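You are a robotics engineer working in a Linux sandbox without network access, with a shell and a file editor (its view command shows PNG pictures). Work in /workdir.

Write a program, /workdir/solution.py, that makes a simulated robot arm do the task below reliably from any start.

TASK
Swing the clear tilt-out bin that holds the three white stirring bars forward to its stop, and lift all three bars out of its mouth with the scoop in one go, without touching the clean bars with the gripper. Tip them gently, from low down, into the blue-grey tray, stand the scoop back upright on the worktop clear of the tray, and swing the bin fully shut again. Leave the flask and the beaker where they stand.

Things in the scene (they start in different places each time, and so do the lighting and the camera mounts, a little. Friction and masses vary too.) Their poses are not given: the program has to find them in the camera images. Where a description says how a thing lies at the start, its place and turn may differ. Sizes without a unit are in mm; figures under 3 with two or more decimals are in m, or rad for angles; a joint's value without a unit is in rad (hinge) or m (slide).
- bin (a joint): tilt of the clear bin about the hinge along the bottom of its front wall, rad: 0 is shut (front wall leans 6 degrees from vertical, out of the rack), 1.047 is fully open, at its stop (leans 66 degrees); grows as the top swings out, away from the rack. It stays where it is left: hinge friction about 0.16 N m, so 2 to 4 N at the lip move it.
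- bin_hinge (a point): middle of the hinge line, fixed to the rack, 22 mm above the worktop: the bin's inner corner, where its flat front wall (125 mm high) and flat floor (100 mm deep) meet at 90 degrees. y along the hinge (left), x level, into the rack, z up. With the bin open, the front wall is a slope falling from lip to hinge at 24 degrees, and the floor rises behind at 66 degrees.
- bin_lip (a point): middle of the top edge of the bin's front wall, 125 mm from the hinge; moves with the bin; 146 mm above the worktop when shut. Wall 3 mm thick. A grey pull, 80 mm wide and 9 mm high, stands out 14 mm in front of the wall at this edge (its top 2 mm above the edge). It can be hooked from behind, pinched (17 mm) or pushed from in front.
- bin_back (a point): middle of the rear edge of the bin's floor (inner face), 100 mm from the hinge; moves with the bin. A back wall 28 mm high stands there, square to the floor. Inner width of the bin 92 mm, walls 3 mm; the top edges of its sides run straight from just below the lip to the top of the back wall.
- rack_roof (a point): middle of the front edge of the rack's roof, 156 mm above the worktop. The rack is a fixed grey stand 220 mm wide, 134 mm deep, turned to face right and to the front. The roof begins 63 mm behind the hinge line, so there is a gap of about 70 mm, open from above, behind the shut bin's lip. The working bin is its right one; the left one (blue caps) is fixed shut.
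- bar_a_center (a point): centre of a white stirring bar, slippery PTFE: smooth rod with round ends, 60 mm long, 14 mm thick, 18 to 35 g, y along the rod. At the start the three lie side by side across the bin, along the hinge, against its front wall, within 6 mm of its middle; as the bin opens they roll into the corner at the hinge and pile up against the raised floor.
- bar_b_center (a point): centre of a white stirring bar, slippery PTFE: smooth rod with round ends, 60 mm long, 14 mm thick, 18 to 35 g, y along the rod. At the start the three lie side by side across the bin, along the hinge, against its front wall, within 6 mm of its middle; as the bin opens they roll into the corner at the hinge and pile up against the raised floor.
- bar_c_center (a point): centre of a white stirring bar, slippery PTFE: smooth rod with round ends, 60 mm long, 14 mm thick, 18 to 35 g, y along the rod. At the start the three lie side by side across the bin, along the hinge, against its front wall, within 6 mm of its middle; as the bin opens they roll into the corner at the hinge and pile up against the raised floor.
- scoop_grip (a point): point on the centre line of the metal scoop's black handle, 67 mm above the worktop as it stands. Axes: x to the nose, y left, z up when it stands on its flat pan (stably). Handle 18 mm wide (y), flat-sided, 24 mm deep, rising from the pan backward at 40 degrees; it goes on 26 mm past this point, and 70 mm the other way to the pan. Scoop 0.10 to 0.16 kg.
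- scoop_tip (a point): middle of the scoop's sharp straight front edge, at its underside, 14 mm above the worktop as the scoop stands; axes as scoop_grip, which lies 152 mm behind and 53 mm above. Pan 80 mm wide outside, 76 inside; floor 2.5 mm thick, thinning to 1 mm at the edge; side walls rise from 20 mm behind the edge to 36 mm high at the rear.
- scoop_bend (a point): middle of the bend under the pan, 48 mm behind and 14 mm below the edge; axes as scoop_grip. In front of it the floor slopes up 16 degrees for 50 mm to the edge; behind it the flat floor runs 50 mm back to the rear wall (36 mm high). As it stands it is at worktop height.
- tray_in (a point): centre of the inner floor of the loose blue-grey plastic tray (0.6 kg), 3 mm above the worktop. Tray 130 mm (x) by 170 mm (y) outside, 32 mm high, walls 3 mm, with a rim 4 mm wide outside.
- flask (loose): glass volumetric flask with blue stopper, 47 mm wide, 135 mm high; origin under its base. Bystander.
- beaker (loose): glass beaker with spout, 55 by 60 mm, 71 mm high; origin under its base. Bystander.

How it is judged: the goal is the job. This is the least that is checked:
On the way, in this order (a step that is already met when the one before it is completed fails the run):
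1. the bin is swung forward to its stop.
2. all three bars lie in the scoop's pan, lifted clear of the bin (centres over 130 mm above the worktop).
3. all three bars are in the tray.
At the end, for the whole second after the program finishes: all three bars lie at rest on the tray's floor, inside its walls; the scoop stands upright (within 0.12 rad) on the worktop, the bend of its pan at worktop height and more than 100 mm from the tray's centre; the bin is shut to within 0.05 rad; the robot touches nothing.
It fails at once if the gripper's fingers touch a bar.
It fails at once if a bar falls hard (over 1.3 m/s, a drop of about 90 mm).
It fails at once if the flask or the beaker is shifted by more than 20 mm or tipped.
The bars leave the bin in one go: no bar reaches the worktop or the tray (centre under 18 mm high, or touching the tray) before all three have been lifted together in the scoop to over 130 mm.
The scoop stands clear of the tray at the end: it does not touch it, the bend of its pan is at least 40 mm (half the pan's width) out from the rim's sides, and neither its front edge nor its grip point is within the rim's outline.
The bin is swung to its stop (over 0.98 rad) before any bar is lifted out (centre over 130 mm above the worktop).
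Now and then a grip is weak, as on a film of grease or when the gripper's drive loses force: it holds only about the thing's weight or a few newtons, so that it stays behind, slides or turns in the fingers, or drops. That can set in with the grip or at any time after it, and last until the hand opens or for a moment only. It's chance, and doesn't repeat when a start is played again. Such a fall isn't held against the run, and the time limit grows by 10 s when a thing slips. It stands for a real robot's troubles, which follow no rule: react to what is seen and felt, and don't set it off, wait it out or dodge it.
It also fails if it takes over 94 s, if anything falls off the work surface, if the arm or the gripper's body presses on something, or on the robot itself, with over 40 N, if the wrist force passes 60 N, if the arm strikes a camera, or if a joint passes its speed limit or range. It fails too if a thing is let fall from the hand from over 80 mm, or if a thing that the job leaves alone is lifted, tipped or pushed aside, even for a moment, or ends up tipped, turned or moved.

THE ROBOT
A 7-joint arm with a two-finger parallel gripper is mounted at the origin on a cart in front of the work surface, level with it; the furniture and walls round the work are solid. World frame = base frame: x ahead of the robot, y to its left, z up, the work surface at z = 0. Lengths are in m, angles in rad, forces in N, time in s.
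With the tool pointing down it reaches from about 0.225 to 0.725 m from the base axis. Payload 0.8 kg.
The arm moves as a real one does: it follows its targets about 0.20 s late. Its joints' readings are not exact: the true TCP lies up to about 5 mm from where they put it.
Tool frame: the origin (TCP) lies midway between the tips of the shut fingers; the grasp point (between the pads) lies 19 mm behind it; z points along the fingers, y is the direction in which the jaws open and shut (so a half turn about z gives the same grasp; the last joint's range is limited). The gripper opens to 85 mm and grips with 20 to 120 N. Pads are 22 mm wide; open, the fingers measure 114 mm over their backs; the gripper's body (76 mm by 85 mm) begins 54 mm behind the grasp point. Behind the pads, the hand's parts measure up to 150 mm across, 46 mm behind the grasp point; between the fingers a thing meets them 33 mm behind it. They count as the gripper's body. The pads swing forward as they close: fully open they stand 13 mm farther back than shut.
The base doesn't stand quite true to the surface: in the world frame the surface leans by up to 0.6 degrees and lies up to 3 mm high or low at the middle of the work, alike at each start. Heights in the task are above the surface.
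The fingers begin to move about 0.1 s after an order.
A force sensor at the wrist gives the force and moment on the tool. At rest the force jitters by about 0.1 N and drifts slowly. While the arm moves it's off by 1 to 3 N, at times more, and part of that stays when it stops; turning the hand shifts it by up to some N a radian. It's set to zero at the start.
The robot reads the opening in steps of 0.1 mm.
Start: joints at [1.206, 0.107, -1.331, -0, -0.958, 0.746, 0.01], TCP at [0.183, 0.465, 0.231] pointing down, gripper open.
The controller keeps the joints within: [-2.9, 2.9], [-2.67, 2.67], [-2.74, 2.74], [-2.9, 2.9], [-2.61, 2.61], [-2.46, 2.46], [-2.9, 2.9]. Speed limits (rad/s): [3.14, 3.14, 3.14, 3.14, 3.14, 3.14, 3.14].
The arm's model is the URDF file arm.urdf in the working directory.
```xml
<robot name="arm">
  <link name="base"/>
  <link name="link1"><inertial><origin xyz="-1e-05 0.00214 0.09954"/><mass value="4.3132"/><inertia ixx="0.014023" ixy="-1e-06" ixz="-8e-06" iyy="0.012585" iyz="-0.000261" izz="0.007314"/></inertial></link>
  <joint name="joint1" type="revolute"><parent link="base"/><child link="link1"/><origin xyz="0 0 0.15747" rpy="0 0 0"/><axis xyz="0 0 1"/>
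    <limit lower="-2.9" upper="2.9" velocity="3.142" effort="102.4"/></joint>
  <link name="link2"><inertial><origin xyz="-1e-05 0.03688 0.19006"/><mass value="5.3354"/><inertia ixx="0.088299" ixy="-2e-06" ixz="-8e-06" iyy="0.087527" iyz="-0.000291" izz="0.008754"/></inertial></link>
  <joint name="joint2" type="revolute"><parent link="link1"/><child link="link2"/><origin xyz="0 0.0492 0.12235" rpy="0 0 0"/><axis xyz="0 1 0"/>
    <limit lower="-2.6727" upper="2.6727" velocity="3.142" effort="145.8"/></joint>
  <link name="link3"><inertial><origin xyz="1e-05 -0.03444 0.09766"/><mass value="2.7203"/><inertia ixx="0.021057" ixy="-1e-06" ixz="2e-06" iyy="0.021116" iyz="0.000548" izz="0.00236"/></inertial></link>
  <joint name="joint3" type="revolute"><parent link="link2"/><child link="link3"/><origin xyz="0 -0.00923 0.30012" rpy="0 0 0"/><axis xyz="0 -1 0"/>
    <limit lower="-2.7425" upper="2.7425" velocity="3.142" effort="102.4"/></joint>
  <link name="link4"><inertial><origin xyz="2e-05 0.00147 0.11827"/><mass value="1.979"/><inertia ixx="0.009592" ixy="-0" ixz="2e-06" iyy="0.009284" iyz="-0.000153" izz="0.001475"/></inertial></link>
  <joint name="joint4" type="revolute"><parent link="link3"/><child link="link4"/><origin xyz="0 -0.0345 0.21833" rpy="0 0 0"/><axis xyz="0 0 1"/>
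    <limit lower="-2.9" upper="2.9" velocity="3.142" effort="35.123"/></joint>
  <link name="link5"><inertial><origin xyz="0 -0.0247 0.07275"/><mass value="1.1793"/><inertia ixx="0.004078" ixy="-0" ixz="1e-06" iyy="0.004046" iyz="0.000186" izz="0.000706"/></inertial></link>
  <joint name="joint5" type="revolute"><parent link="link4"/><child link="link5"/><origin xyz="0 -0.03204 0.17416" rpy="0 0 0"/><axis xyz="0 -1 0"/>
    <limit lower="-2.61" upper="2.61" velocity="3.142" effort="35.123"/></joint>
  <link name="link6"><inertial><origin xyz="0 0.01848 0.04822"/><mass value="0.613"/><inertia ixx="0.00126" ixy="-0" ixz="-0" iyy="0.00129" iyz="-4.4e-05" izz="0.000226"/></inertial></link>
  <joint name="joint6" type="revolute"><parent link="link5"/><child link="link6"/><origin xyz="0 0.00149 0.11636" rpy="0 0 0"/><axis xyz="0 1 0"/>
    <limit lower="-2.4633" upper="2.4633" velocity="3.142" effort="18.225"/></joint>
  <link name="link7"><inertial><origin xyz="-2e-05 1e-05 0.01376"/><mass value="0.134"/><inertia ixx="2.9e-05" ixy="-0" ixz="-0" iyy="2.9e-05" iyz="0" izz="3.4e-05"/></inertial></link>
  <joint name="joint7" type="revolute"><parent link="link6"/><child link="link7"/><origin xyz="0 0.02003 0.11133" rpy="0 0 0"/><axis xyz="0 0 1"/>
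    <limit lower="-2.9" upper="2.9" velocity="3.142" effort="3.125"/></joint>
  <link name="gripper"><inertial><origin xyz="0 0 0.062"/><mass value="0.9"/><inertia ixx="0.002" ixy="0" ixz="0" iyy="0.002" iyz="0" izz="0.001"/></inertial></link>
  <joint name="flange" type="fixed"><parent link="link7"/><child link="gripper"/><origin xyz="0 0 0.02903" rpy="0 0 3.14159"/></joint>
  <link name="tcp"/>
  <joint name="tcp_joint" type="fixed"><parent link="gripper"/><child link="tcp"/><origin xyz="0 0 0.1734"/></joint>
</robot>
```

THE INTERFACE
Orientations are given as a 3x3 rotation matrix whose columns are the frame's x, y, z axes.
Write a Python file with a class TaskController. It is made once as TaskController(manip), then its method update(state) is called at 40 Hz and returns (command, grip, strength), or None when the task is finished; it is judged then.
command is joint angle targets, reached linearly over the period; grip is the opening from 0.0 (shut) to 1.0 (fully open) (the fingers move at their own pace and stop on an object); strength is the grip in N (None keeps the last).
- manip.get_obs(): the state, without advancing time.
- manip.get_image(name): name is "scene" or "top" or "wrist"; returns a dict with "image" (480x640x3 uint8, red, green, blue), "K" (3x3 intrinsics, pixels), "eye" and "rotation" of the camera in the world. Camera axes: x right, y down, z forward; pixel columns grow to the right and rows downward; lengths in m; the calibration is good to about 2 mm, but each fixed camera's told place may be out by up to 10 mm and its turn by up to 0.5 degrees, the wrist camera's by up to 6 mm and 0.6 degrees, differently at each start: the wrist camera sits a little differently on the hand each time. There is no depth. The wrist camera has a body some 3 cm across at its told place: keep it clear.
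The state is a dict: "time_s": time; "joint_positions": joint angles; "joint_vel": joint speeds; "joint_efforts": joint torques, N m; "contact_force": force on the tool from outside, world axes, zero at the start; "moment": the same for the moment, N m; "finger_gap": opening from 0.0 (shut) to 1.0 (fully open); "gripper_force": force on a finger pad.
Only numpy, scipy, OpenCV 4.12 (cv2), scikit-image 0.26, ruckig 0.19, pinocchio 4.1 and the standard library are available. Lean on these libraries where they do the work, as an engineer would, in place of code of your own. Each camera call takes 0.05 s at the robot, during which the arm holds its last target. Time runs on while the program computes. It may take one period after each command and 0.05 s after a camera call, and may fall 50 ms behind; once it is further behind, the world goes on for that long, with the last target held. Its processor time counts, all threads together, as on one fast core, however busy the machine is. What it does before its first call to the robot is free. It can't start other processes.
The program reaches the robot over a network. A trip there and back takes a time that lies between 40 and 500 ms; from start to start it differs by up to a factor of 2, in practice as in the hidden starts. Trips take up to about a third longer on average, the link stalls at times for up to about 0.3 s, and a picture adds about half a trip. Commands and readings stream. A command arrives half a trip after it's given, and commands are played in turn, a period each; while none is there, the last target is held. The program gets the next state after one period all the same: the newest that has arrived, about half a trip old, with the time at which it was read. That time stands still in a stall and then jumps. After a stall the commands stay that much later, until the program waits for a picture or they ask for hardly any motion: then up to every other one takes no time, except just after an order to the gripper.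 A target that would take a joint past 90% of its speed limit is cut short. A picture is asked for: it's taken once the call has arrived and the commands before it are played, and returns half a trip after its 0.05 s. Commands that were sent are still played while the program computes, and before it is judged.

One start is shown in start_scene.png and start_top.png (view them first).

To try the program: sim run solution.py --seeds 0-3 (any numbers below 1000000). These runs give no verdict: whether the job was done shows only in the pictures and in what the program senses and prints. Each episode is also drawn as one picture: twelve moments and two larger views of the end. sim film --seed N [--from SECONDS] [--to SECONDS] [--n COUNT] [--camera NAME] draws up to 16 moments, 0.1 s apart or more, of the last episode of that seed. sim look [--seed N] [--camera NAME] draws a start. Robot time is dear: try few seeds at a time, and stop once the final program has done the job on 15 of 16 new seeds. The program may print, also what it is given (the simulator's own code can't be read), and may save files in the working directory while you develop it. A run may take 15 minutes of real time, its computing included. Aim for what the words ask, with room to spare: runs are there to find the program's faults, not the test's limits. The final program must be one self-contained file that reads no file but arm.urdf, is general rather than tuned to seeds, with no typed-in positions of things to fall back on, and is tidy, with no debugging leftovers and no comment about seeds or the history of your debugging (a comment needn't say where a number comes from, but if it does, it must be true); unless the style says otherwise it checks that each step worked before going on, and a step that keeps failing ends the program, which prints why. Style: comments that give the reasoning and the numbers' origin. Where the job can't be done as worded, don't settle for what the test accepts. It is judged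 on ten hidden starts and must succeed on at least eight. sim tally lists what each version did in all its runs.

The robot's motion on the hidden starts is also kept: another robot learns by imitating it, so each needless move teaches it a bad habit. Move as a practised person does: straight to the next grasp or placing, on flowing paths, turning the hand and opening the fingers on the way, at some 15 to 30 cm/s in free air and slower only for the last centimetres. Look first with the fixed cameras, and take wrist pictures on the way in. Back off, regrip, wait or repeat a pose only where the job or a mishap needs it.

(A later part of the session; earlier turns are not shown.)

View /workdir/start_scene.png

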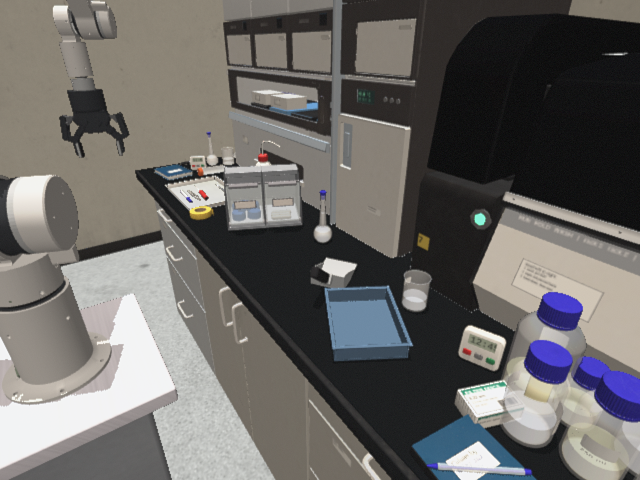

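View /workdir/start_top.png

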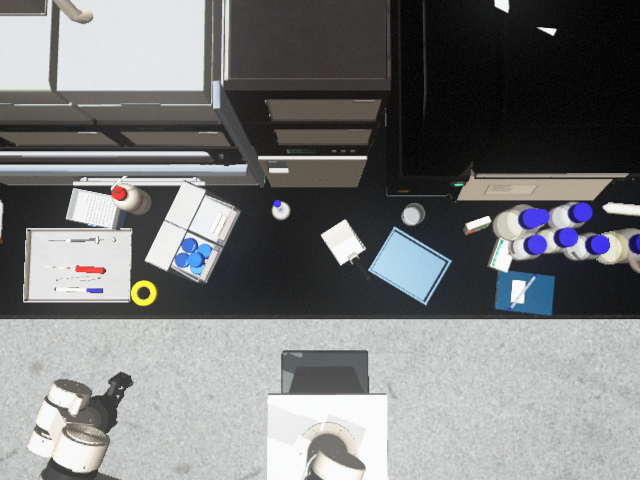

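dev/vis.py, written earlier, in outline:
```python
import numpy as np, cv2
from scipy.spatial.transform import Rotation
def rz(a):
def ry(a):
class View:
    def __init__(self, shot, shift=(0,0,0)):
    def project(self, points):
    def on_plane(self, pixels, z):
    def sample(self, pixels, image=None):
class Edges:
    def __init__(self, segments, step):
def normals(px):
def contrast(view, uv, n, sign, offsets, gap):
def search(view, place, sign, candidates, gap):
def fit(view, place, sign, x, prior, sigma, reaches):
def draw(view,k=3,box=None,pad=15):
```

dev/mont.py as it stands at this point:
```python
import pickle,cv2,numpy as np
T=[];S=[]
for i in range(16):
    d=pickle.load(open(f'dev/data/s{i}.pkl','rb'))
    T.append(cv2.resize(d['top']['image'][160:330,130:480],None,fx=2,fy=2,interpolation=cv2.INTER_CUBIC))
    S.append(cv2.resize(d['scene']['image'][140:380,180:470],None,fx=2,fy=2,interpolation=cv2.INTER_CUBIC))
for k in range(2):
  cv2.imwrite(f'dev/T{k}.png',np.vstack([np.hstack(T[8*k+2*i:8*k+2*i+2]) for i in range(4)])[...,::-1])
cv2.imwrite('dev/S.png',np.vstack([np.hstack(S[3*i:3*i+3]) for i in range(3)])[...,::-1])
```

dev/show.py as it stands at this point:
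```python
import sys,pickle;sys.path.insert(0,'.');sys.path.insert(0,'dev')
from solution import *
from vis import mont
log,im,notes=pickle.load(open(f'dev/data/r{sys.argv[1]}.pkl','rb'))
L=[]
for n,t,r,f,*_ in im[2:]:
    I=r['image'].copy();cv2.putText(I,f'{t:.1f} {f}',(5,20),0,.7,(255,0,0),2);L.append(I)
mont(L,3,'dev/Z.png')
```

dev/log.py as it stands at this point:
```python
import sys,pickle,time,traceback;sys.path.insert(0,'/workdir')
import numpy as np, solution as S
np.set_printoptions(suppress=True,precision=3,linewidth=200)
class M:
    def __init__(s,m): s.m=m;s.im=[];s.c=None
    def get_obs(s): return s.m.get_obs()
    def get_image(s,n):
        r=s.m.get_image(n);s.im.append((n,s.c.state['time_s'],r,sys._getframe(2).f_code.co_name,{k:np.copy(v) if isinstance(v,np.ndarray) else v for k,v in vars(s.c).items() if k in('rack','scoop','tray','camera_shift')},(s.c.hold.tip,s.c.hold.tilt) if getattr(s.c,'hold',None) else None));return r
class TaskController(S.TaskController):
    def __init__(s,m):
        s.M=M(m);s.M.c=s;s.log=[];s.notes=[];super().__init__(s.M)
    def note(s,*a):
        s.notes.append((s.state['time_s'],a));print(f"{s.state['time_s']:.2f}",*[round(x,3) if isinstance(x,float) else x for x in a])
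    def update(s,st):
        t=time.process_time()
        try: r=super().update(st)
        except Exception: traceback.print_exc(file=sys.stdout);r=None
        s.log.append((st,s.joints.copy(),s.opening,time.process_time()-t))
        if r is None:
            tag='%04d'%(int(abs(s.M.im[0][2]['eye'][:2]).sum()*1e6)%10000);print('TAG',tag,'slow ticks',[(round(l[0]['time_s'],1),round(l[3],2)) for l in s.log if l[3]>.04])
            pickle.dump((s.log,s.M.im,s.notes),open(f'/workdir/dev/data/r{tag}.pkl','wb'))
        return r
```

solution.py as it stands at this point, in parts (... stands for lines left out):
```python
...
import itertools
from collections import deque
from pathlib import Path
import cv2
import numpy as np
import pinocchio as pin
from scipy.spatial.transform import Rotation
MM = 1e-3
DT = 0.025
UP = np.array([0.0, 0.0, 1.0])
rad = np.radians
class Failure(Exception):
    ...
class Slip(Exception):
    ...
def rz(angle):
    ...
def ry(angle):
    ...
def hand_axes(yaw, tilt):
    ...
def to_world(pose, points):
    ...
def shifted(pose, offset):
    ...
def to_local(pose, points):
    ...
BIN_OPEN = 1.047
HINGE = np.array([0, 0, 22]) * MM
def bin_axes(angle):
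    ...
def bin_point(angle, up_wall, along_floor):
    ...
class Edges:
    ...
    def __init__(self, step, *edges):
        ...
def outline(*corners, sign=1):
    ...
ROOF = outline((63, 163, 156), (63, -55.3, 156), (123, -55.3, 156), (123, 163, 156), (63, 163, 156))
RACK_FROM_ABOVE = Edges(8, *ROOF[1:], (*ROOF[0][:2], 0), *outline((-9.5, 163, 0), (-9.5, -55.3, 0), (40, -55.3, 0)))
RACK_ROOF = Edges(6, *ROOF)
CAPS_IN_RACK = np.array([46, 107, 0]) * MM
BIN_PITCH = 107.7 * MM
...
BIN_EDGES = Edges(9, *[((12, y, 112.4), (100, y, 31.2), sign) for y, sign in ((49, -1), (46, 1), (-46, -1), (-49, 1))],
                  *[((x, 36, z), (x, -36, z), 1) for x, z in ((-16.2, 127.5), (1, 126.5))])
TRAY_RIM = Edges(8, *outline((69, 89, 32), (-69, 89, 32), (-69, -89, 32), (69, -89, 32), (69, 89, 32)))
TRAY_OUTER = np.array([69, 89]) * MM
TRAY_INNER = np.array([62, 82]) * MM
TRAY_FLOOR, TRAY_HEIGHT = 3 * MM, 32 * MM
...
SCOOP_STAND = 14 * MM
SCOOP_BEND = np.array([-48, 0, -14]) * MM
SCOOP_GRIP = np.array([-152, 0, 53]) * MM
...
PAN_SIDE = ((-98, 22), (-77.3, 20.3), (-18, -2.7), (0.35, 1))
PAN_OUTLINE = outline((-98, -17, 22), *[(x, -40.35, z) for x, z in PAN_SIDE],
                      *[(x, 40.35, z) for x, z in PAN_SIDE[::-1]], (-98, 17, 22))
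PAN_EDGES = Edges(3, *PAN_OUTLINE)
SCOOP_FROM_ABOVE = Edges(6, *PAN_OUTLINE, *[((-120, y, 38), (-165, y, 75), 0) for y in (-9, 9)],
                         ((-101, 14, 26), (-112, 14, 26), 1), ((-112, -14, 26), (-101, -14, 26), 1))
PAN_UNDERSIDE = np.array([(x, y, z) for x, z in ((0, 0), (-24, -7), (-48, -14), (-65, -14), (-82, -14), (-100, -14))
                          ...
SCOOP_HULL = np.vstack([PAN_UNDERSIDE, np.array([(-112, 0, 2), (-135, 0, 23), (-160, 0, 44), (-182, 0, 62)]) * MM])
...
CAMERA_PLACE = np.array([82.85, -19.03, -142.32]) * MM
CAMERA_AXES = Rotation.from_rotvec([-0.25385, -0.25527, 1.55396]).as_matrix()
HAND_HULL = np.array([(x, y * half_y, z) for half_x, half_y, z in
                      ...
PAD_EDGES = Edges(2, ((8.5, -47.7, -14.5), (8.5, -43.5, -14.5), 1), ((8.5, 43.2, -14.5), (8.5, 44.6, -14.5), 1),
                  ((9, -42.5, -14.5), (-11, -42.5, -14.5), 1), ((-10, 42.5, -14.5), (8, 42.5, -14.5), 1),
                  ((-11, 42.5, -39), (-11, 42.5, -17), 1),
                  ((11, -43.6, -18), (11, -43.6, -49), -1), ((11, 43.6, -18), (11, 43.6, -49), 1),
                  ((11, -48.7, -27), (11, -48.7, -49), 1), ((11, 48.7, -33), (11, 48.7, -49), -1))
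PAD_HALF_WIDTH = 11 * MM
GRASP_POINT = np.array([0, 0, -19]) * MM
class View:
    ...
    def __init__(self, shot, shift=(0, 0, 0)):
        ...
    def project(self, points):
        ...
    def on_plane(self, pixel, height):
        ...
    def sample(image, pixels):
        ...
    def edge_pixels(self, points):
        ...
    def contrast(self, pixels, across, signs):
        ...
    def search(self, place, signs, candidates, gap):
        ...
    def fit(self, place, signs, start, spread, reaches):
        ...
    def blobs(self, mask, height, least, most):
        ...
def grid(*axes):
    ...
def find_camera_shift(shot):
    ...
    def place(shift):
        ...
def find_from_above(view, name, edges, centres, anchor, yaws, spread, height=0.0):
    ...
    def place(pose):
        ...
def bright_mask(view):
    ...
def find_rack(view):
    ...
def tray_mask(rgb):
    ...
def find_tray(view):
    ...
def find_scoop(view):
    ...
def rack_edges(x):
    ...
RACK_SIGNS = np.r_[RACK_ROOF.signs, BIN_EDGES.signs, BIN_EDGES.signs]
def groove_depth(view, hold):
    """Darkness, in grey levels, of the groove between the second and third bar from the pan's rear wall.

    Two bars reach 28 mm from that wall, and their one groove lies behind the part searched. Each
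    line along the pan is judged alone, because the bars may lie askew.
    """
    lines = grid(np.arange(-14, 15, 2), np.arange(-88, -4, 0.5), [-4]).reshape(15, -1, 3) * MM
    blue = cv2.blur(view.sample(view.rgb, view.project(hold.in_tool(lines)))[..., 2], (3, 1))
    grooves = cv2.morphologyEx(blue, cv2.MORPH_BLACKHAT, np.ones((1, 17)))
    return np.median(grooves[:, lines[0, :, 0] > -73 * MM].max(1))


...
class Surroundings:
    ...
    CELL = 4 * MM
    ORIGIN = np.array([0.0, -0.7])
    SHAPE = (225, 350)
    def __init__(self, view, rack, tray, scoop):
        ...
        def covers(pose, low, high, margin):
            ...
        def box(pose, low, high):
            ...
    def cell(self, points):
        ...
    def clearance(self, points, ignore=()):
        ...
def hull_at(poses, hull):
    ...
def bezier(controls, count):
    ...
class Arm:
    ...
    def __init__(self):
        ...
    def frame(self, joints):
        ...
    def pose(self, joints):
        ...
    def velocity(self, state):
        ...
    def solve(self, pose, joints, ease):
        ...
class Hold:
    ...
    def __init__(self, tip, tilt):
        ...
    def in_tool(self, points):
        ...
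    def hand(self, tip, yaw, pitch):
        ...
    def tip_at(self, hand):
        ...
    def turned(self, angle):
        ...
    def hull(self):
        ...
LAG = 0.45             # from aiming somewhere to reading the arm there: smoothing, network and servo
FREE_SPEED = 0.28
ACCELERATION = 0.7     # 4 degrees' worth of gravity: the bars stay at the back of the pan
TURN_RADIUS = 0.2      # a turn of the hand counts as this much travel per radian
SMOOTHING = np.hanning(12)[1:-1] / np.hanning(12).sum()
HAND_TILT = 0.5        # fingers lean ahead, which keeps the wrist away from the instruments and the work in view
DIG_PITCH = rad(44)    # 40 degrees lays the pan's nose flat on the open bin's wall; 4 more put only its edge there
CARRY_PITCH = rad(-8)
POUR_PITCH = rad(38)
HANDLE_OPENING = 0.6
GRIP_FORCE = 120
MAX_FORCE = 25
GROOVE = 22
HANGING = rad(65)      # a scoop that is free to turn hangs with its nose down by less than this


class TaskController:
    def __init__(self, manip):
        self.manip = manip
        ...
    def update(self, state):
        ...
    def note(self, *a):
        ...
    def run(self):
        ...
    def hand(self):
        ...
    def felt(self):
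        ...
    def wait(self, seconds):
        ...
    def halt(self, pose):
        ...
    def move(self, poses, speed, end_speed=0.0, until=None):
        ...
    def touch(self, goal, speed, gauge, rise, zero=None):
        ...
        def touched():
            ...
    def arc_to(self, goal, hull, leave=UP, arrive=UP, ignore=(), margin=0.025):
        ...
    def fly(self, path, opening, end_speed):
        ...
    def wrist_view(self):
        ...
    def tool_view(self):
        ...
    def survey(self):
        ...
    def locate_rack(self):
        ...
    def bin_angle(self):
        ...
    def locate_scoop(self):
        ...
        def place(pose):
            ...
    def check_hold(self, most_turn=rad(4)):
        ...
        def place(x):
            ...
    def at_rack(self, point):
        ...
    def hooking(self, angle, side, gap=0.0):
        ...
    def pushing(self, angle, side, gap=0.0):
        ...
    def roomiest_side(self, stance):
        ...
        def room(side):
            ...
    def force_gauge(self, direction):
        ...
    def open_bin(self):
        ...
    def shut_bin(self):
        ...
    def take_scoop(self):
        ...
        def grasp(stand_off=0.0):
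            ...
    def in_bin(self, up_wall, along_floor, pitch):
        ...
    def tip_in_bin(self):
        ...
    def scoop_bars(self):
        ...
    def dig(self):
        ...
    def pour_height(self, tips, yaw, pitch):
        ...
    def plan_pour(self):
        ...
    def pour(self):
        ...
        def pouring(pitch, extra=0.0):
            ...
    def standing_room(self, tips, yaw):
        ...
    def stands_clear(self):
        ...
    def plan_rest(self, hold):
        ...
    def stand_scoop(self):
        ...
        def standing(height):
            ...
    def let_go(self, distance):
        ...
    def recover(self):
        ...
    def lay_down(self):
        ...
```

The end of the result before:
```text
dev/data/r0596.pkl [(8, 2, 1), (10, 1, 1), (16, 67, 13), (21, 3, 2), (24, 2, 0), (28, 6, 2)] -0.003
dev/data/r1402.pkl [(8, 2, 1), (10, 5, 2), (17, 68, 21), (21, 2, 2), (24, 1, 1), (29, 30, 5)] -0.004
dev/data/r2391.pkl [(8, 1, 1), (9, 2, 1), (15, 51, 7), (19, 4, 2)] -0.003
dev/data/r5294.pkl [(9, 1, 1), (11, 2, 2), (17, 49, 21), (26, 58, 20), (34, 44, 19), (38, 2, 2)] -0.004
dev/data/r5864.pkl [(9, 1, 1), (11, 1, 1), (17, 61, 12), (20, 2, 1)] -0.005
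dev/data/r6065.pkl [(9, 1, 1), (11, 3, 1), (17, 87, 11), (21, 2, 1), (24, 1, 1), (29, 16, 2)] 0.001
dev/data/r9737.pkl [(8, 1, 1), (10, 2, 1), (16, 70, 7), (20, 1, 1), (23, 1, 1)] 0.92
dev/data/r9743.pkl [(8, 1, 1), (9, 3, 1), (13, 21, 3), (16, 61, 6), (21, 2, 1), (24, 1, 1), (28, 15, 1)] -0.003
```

```bash
cd /workdir; python3 - <<'E'
s=open('solution.py').read()
s=s.replace("lines = grid(np.arange(-14, 15, 2), np.arange(-88, -4, 0.5), [-4]).reshape(15, -1, 3) * MM","lines = grid(np.arange(-14, 15, 2), np.arange(-88, -4, 0.5), [-4])[:, [1, 0, 2]].reshape(15, -1, 3) * MM").replace("GROOVE = 22","GROOVE = 20")
open('solution.py','w').write(s)
s=open('dev/log.py').read()
s=s.replace("            tag=","            s.M.get_image('top');s.M.get_image('scene')\n            tag=")
open('dev/log.py','w').write(s)
E
cat > dev/ends.py <<'E'
import sys,pickle,re;sys.path.insert(0,'.');sys.path.insert(0,'dev')
from solution import *
from vis import mont
txt=open(sys.argv[1]).read();L=[]
for seed,tag in re.findall(r'seed (\d+): .*?TAG (\d+)',txt,re.S):
    log,im,notes=pickle.load(open(f'dev/data/r{tag}.pkl','rb'))
    a=cv2.resize(im[-2][2]['image'][165:335,130:500],None,fx=1.5,fy=1.5);b=cv2.resize(im[-1][2]['image'][145:400,200:480],(280,255))
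    I=np.hstack([a,b]);cv2.putText(I,f'{seed}/{tag}',(5,20),0,.7,(255,0,0),2);L.append(I)
mont(L,2,'dev/Z.png')
E
sim run dev/log.py --seeds 8-15 > dev/o1.txt; grep -v "drawn\|printed\|survey\| tip \| rest " dev/o1.txt | awk '/ arc /{if($4<15)print;next}1' | cut -c1-130; python3 dev/ends.py dev/o1.txt
```

View /workdir/dev/Z.png

```text
seed 8: ran (30.43 s, 0.07 s of it while the program computed)
  peaks (forces smoothed over 0.04 s; joint_speed as a share of its limit): {'wrist_N': 14.0, 'joint_speed': 0.61}
    2.20 rack [ 0.586  0.293 -0.001  1.094 -0.   ] [-2.181  5.023 -0.689 -0.736] 0.833
    4.87 open True 0.0 [ 0.854  0.102  0.926 -0.119  2.398]
    7.27 scoop [ 0.549 -0.222  0.023  0.638] [ 1.125  5.863  8.89  -2.208] 1.0
    8.68 closed 0.195 116.915
    9.18 hold [0.057 0.271 4.382 4.978] 1.0
    11.02 hold [-0.015  0.092  0.609  3.774] 0.919
    13.15 wall True [61.74   1.742]
    15.03 corner [3.283 1.138]
    17.45 hold [ 0.434  0.573  0.043 -5.877] 0.964
    17.45 groove 89.0
    21.03 hold [ -0.552   1.572   5.09  -17.783] 0.901
    23.44 down True [ 1.148 -0.388 -5.093 -0.106  2.882]
    24.23 scoop [ 0.643 -0.072  0.018  0.133] [ 2.191 -1.752 -4.494 -4.885] 1.0
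    27.81 shut True 0.0 [ 0.146  2.57   0.618  1.485 -7.34 ]
    28.53 angle -0.005 [-0.3   -0.345  0.23  -0.318] 0.83
    TAG 4675 slow ticks [(0.0, 0.12), (21.0, 0.05)]
seed 9: ran (29.64 s, 0.07 s of it while the program computed)
  peaks (forces smoothed over 0.04 s; joint_speed as a share of its limit): {'wrist_N': 13.9, 'joint_speed': 0.34}
    2.42 rack [ 0.605  0.259  0.     1.099 -0.   ] [-13.166  -1.485   0.389   5.089] 0.763
    4.78 open True 0.02 [ 0.472 -0.099 -0.317  0.335  2.484]
    4.78 arc 72 0.0
    7.24 scoop [ 0.533 -0.199  0.023  0.996] [-9.362 -1.48   9.371  9.119] 1.0
    8.53 closed 0.196 110.905
    9.03 hold [-0.253  0.049  3.551 -2.227] 1.0
    10.92 hold [-0.128  0.023  0.672  4.288] 0.973
    12.77 wall True [61.626  1.345]
    14.69 corner [2.555 1.266]
    17.09 hold [-1.11   0.035  0.87   9.81 ] 0.964
    17.09 groove 71.0
    20.53 hold [-0.754  0.241  1.524  7.697] 1.0
    22.75 down True [ 0.52  -0.15  -3.186  0.691  1.158]
    23.56 scoop [ 0.641 -0.142  0.021  0.225] [ 2.804 -1.731 -2.493 -0.55 ] 1.0
    27.13 shut True 0.01 [ 0.042  1.124  0.312  0.461 -5.387]
    27.86 angle -0.001 [-0.882 -0.788  0.638 -0.771] 0.835
    TAG 8975 slow ticks [(0.0, 0.15), (20.5, 0.05)]
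seed 10: ran (28.76 s, 0.06 s of it while the program computed)
  peaks (forces smoothed over 0.04 s; joint_speed as a share of its limit): {'wrist_N': 13.96, 'joint_speed': 0.44}
    2.33 rack [ 0.594  0.252 -0.     0.945 -0.   ] [-3.696 -1.546 -0.272  8.858] 0.732
    4.72 open True 0.0 [ 1.098 -0.072  0.729 -0.051  3.573]
    6.22 scoop [0.57  0.037 0.019 0.993] [-1.323 -1.228  5.377  9.971] 1.0
    7.82 closed 0.196 111.478
    8.32 hold [-0.901 -0.354  2.442  4.332] 1.0
    9.44 hold [0.028 0.047 0.537 2.846] 0.964
    11.18 wall True [61.379  1.921]
    13.12 corner [2.379 1.838]
    15.55 hold [-0.324 -0.442 -0.887 12.351] 0.874
    15.55 groove 40.0
    19.89 hold [-0.56   0.019  2.978 -4.641] 0.937
    22.12 down True [ 0.744 -0.311  0.964  0.617  1.074]
    22.93 scoop [0.599 0.032 0.018 0.776] [ 2.913  0.552 -1.313  4.881] 1.0
    26.15 shut True 0.0 [ 0.981  2.21   0.966  1.005 -7.321]
    26.88 angle -0.004 [ 0.245 -0.654  0.347 -2.583] 0.737
    TAG 8274 slow ticks [(0.0, 0.13), (19.9, 0.05)]
seed 11: stopped at 19.76 s: the arm or the gripper's body pressed on something with over 40 N (arm wrist1 on lc_stack_c26) (19.76
  peaks (forces smoothed over 0.04 s; joint_speed as a share of its limit): {'wrist_N': 24.93, 'joint_speed': 0.81}
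    2.22 rack [ 0.567  0.266 -0.002  0.906 -0.   ] [13.621  1.703 -1.918 -3.626] 0.509
    4.79 open True 0.0 [0.224 1.005 1.303 0.739 3.738]
    6.39 scoop [ 0.62  -0.012  0.025  0.737] [ 9.105 -0.201 10.984  0.057] 0.937
    7.86 closed 0.202 59.719
    8.36 hold [ -0.793   0.215   0.724 -69.916] 0.811
    9.66 hold [  0.349   0.037  -0.042 -12.789] 0.622
    11.01 wall True [61.071 10.75 ]
    11.0 s: the scoop's edge is not where it should meet the bin's wall
    11.51 arc 22 0.0
    14.93 scoop [0.58  0.063 0.025 0.659] [-4.495  9.76  -0.103 14.533] 0.135
    17.02 arc 4 0.0
seed 12: ran (28.29 s, 0.07 s of it while the program computed)
  peaks (forces smoothed over 0.04 s; joint_speed as a share of its limit): {'wrist_N': 17.91, 'joint_speed': 0.4}
    2.16 rack [ 0.57   0.289 -0.     0.944 -0.   ] [-5.819 -4.616 -0.447  5.98 ] 0.807
    4.59 open True 0.0 [ 1.073  0.057  0.645 -0.109  4.845]
    6.16 scoop [0.595 0.039 0.02  0.943] [-2.775 -4.485  5.627  4.351] 1.0
    7.50 closed 0.202 63.895
    8.01 hold [-0.678  0.137  3.056  3.578] 1.0
    9.18 hold [-0.09   0.063  0.567  4.067] 0.991
    10.85 wall True [61.477  2.063]
    12.71 corner [2.417 1.463]
    15.12 hold [ 0.32  -0.623 -1.34   5.824] 0.91
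    15.12 groove 74.0
    19.49 hold [-0.633  0.331  2.822  0.886] 0.856
    21.65 down True [ 0.352 -0.407  0.768  0.461  0.659]
    22.45 scoop [0.568 0.001 0.018 0.772] [ 2.23   0.152 -1.154  2.324] 1.0
    25.88 shut True 0.0 [ 1.176  2.561  0.959  1.157 -8.08 ]
    26.60 angle 0.021 [ 0.255 -0.332  0.753 -0.124] 0.77
    TAG 6689 slow ticks [(0.0, 0.12), (15.1, 0.04), (19.5, 0.07)]
seed 13: ran (30.67 s, 0.05 s of it while the program computed)
  peaks (forces smoothed over 0.04 s; joint_speed as a share of its limit): {'wrist_N': 13.68, 'joint_speed': 0.46}
    2.30 rack [0.595 0.284 0.    0.967 0.   ] [-8.881 -6.352  0.05   0.346] 0.785
    4.63 open True 0.01 [ 0.807 -0.139 -0.135 -0.003  4.195]
    7.25 scoop [ 0.555 -0.232  0.023  0.771] [-6.788 -1.488  9.122 10.939] 1.0
    8.68 closed 0.195 116.916
    9.17 hold [-0.736  0.274  3.288 -1.091] 1.0
    11.22 hold [-0.119  0.033  0.629  3.111] 0.955
    13.04 wall True [61.393  1.488]
    15.13 corner [1.835 1.423]
    17.56 hold [-0.22   0.05   0.055  0.305] 0.964
    17.56 groove 44.0
    21.01 hold [-0.933  0.311  1.852  9.438] 0.955
    23.55 down True [ 1.113 -0.415 -3.902 -0.074  2.698]
    24.34 scoop [ 0.638 -0.105  0.019  0.135] [ 3.679 -2.4   -3.705 -3.131] 1.0
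    28.09 shut True 0.01 [ 0.433  1.774  0.564  1.228 -7.476]
    28.82 angle -0.001 [-0.108 -0.291  0.354  0.182] 0.803
    TAG 2265 slow ticks [(0.0, 0.11), (21.0, 0.06)]
seed 14: ran (28.85 s, 0.07 s of it while the program computed)
  peaks (forces smoothed over 0.04 s; joint_speed as a share of its limit): {'wrist_N': 12.78, 'joint_speed': 0.35}
    2.31 rack [ 0.603  0.263  0.     1.119 -0.   ] [ 0.892 -8.65   0.435 -4.636] 0.789
    4.53 open True 0.0 [ 0.553  0.075  0.207 -0.299  1.658]
    6.82 scoop [ 0.545 -0.213  0.021  0.716] [ 1.071 -4.931  6.84  -4.691] 0.991
    8.15 closed 0.196 111.825
    8.65 hold [-0.594 -0.047  1.213  1.415] 1.0
    10.52 hold [-0.142  0.109  0.812  4.239] 0.955
    12.25 wall True [61.472  1.218]
    14.12 corner [1.716 1.129]
    16.54 hold [-0.343 -0.376 -0.618 10.652] 0.748
    16.54 groove 28.0
    20.02 hold [-0.901  0.278  2.684  0.649] 0.955
    22.61 down True [ 0.728  0.375 -2.716 -0.326  1.752]
    23.41 scoop [0.477 0.258 0.016 1.031] [ 4.797  2.232 -4.725 -0.924] 1.0
    26.46 shut True 0.01 [-0.04   2.401  0.658  1.306 -6.247]
    27.18 angle -0.005 [ 0.148 -0.695  0.592 -2.187] 0.771
    TAG 9525 slow ticks [(0.0, 0.13), (20.0, 0.05)]
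seed 15: ran (30.08 s, 0.08 s of it while the program computed)
  peaks (forces smoothed over 0.04 s; joint_speed as a share of its limit): {'wrist_N': 15.39, 'joint_speed': 0.39}
    2.30 rack [ 0.584  0.282 -0.003  0.912 -0.   ] [-0.722 -4.363 -3.397 -1.047] 0.513
    4.57 open True 0.0 [1.644 0.866 2.871 0.034 4.396]
    6.15 scoop [0.574 0.037 0.019 0.989] [-1.986 -4.769  5.4    4.382] 0.928
    7.76 closed 0.196 116.921
    8.28 hold [ 0.463 -0.249  4.786 10.834] 1.0
    9.69 hold [0.005 0.066 0.545 2.887] 1.0
    11.68 wall True [61.495  3.235]
    13.56 corner [5.001 3.101]
    15.95 hold [-0.278 -0.057  0.094  5.024] 0.901
    15.95 groove 64.0
    20.62 hold [-0.913  0.053  1.699  8.092] 0.883
    22.91 down True [ 0.536 -0.164 -0.5    0.871  0.88 ]
    23.71 scoop [ 0.523 -0.019  0.018  0.828] [ 2.015 -0.002 -0.907  3.389] 1.0
    27.43 shut True 0.0 [ 1.438  2.977  1.192  1.206 -7.47 ]
    28.17 angle -0.007 [-1.033 -1.409  2.417 -0.789] 0.798
    TAG 0684 slow ticks [(0.0, 0.14), (20.6, 0.04)]
8 run
```

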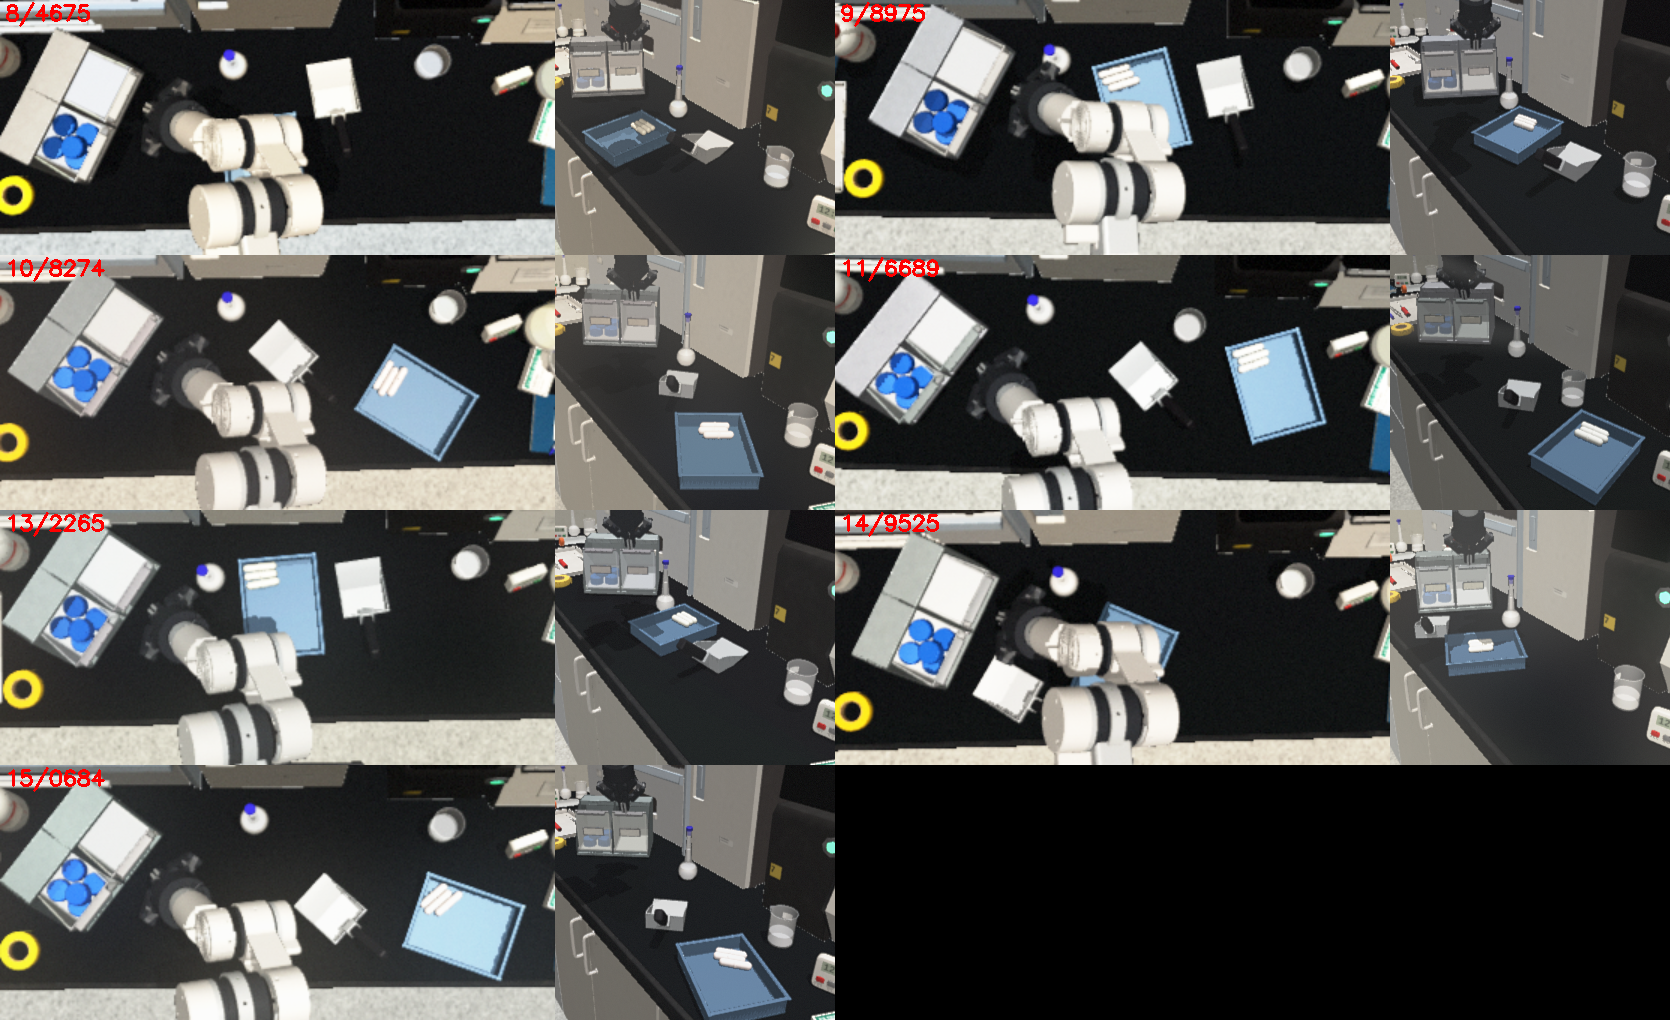

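```bash
cd /workdir; python3 dev/show.py 0684; sim film --seed 11 --from 6 --to 19.7 --n 16 --camera wrist;sim film --seed 11 --from 10.5 --to 19.7 --n 12 --camera top
```

View /workdir/dev/Z.png

```text
picture: /workdir/pics/part_1_11.png
picture: /workdir/pics/part_2_11.png
```

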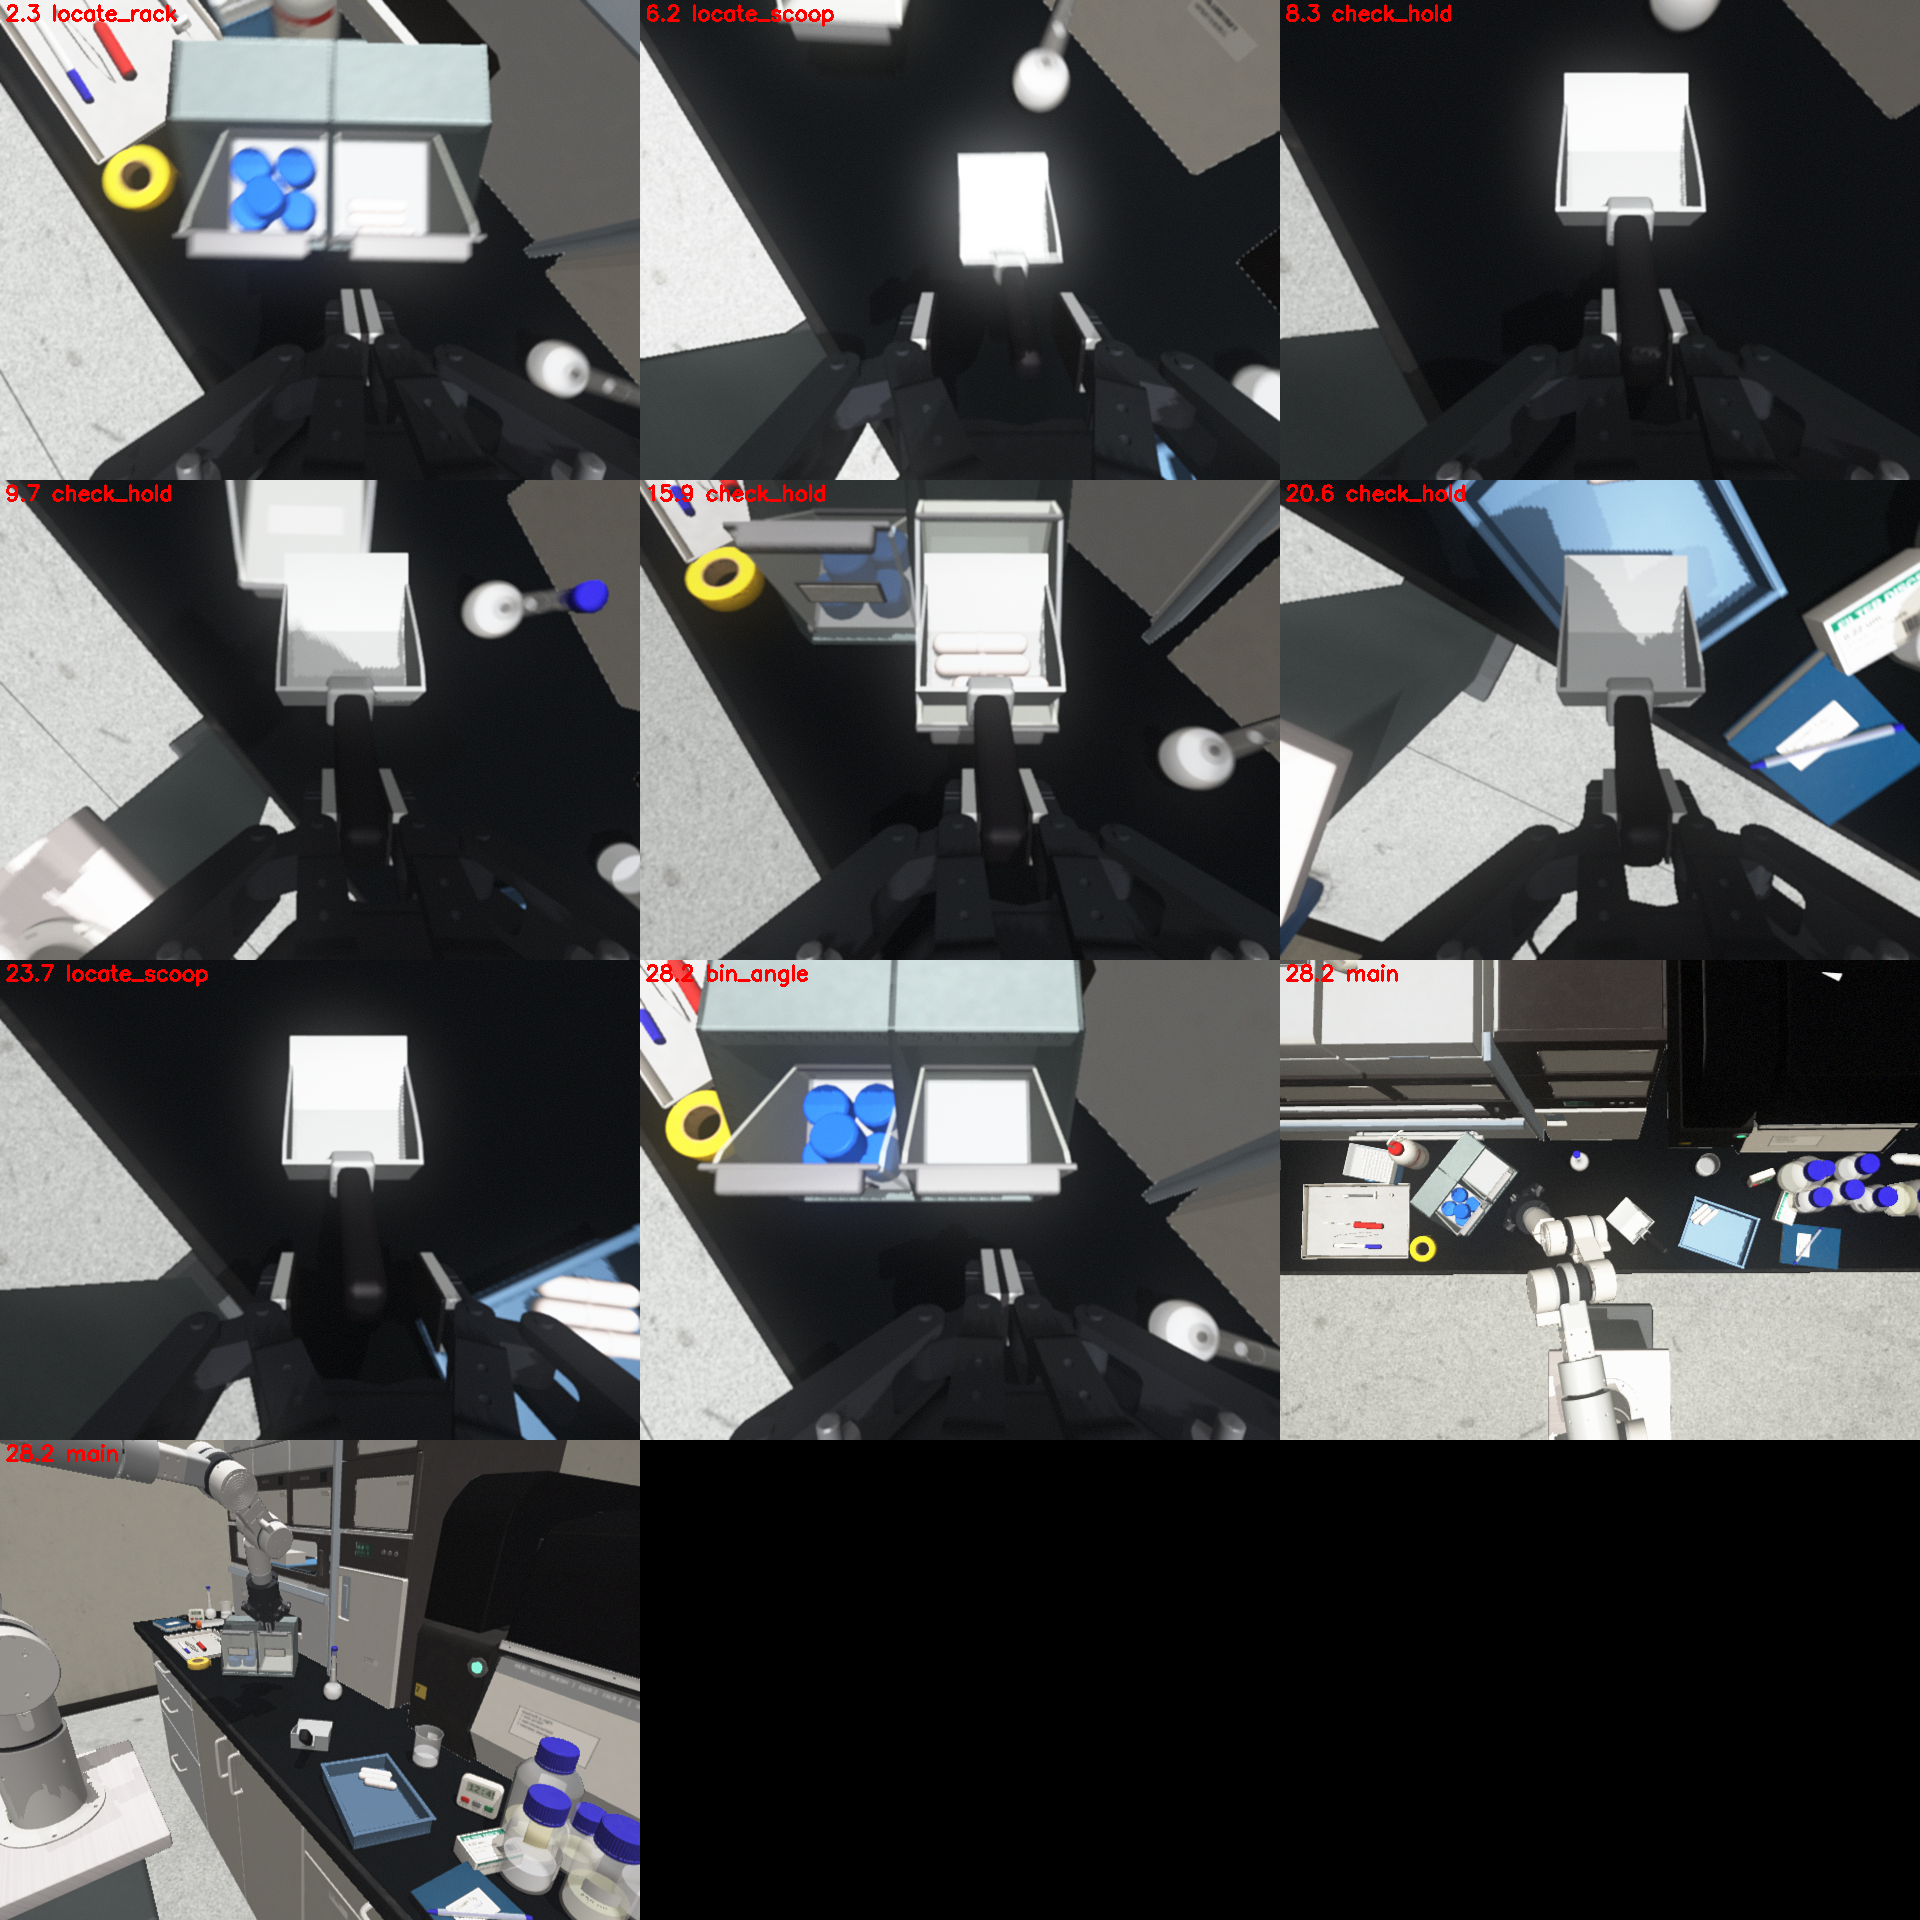

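View /workdir/pics/part_1_11.png

View /workdir/pics/part_2_11.png

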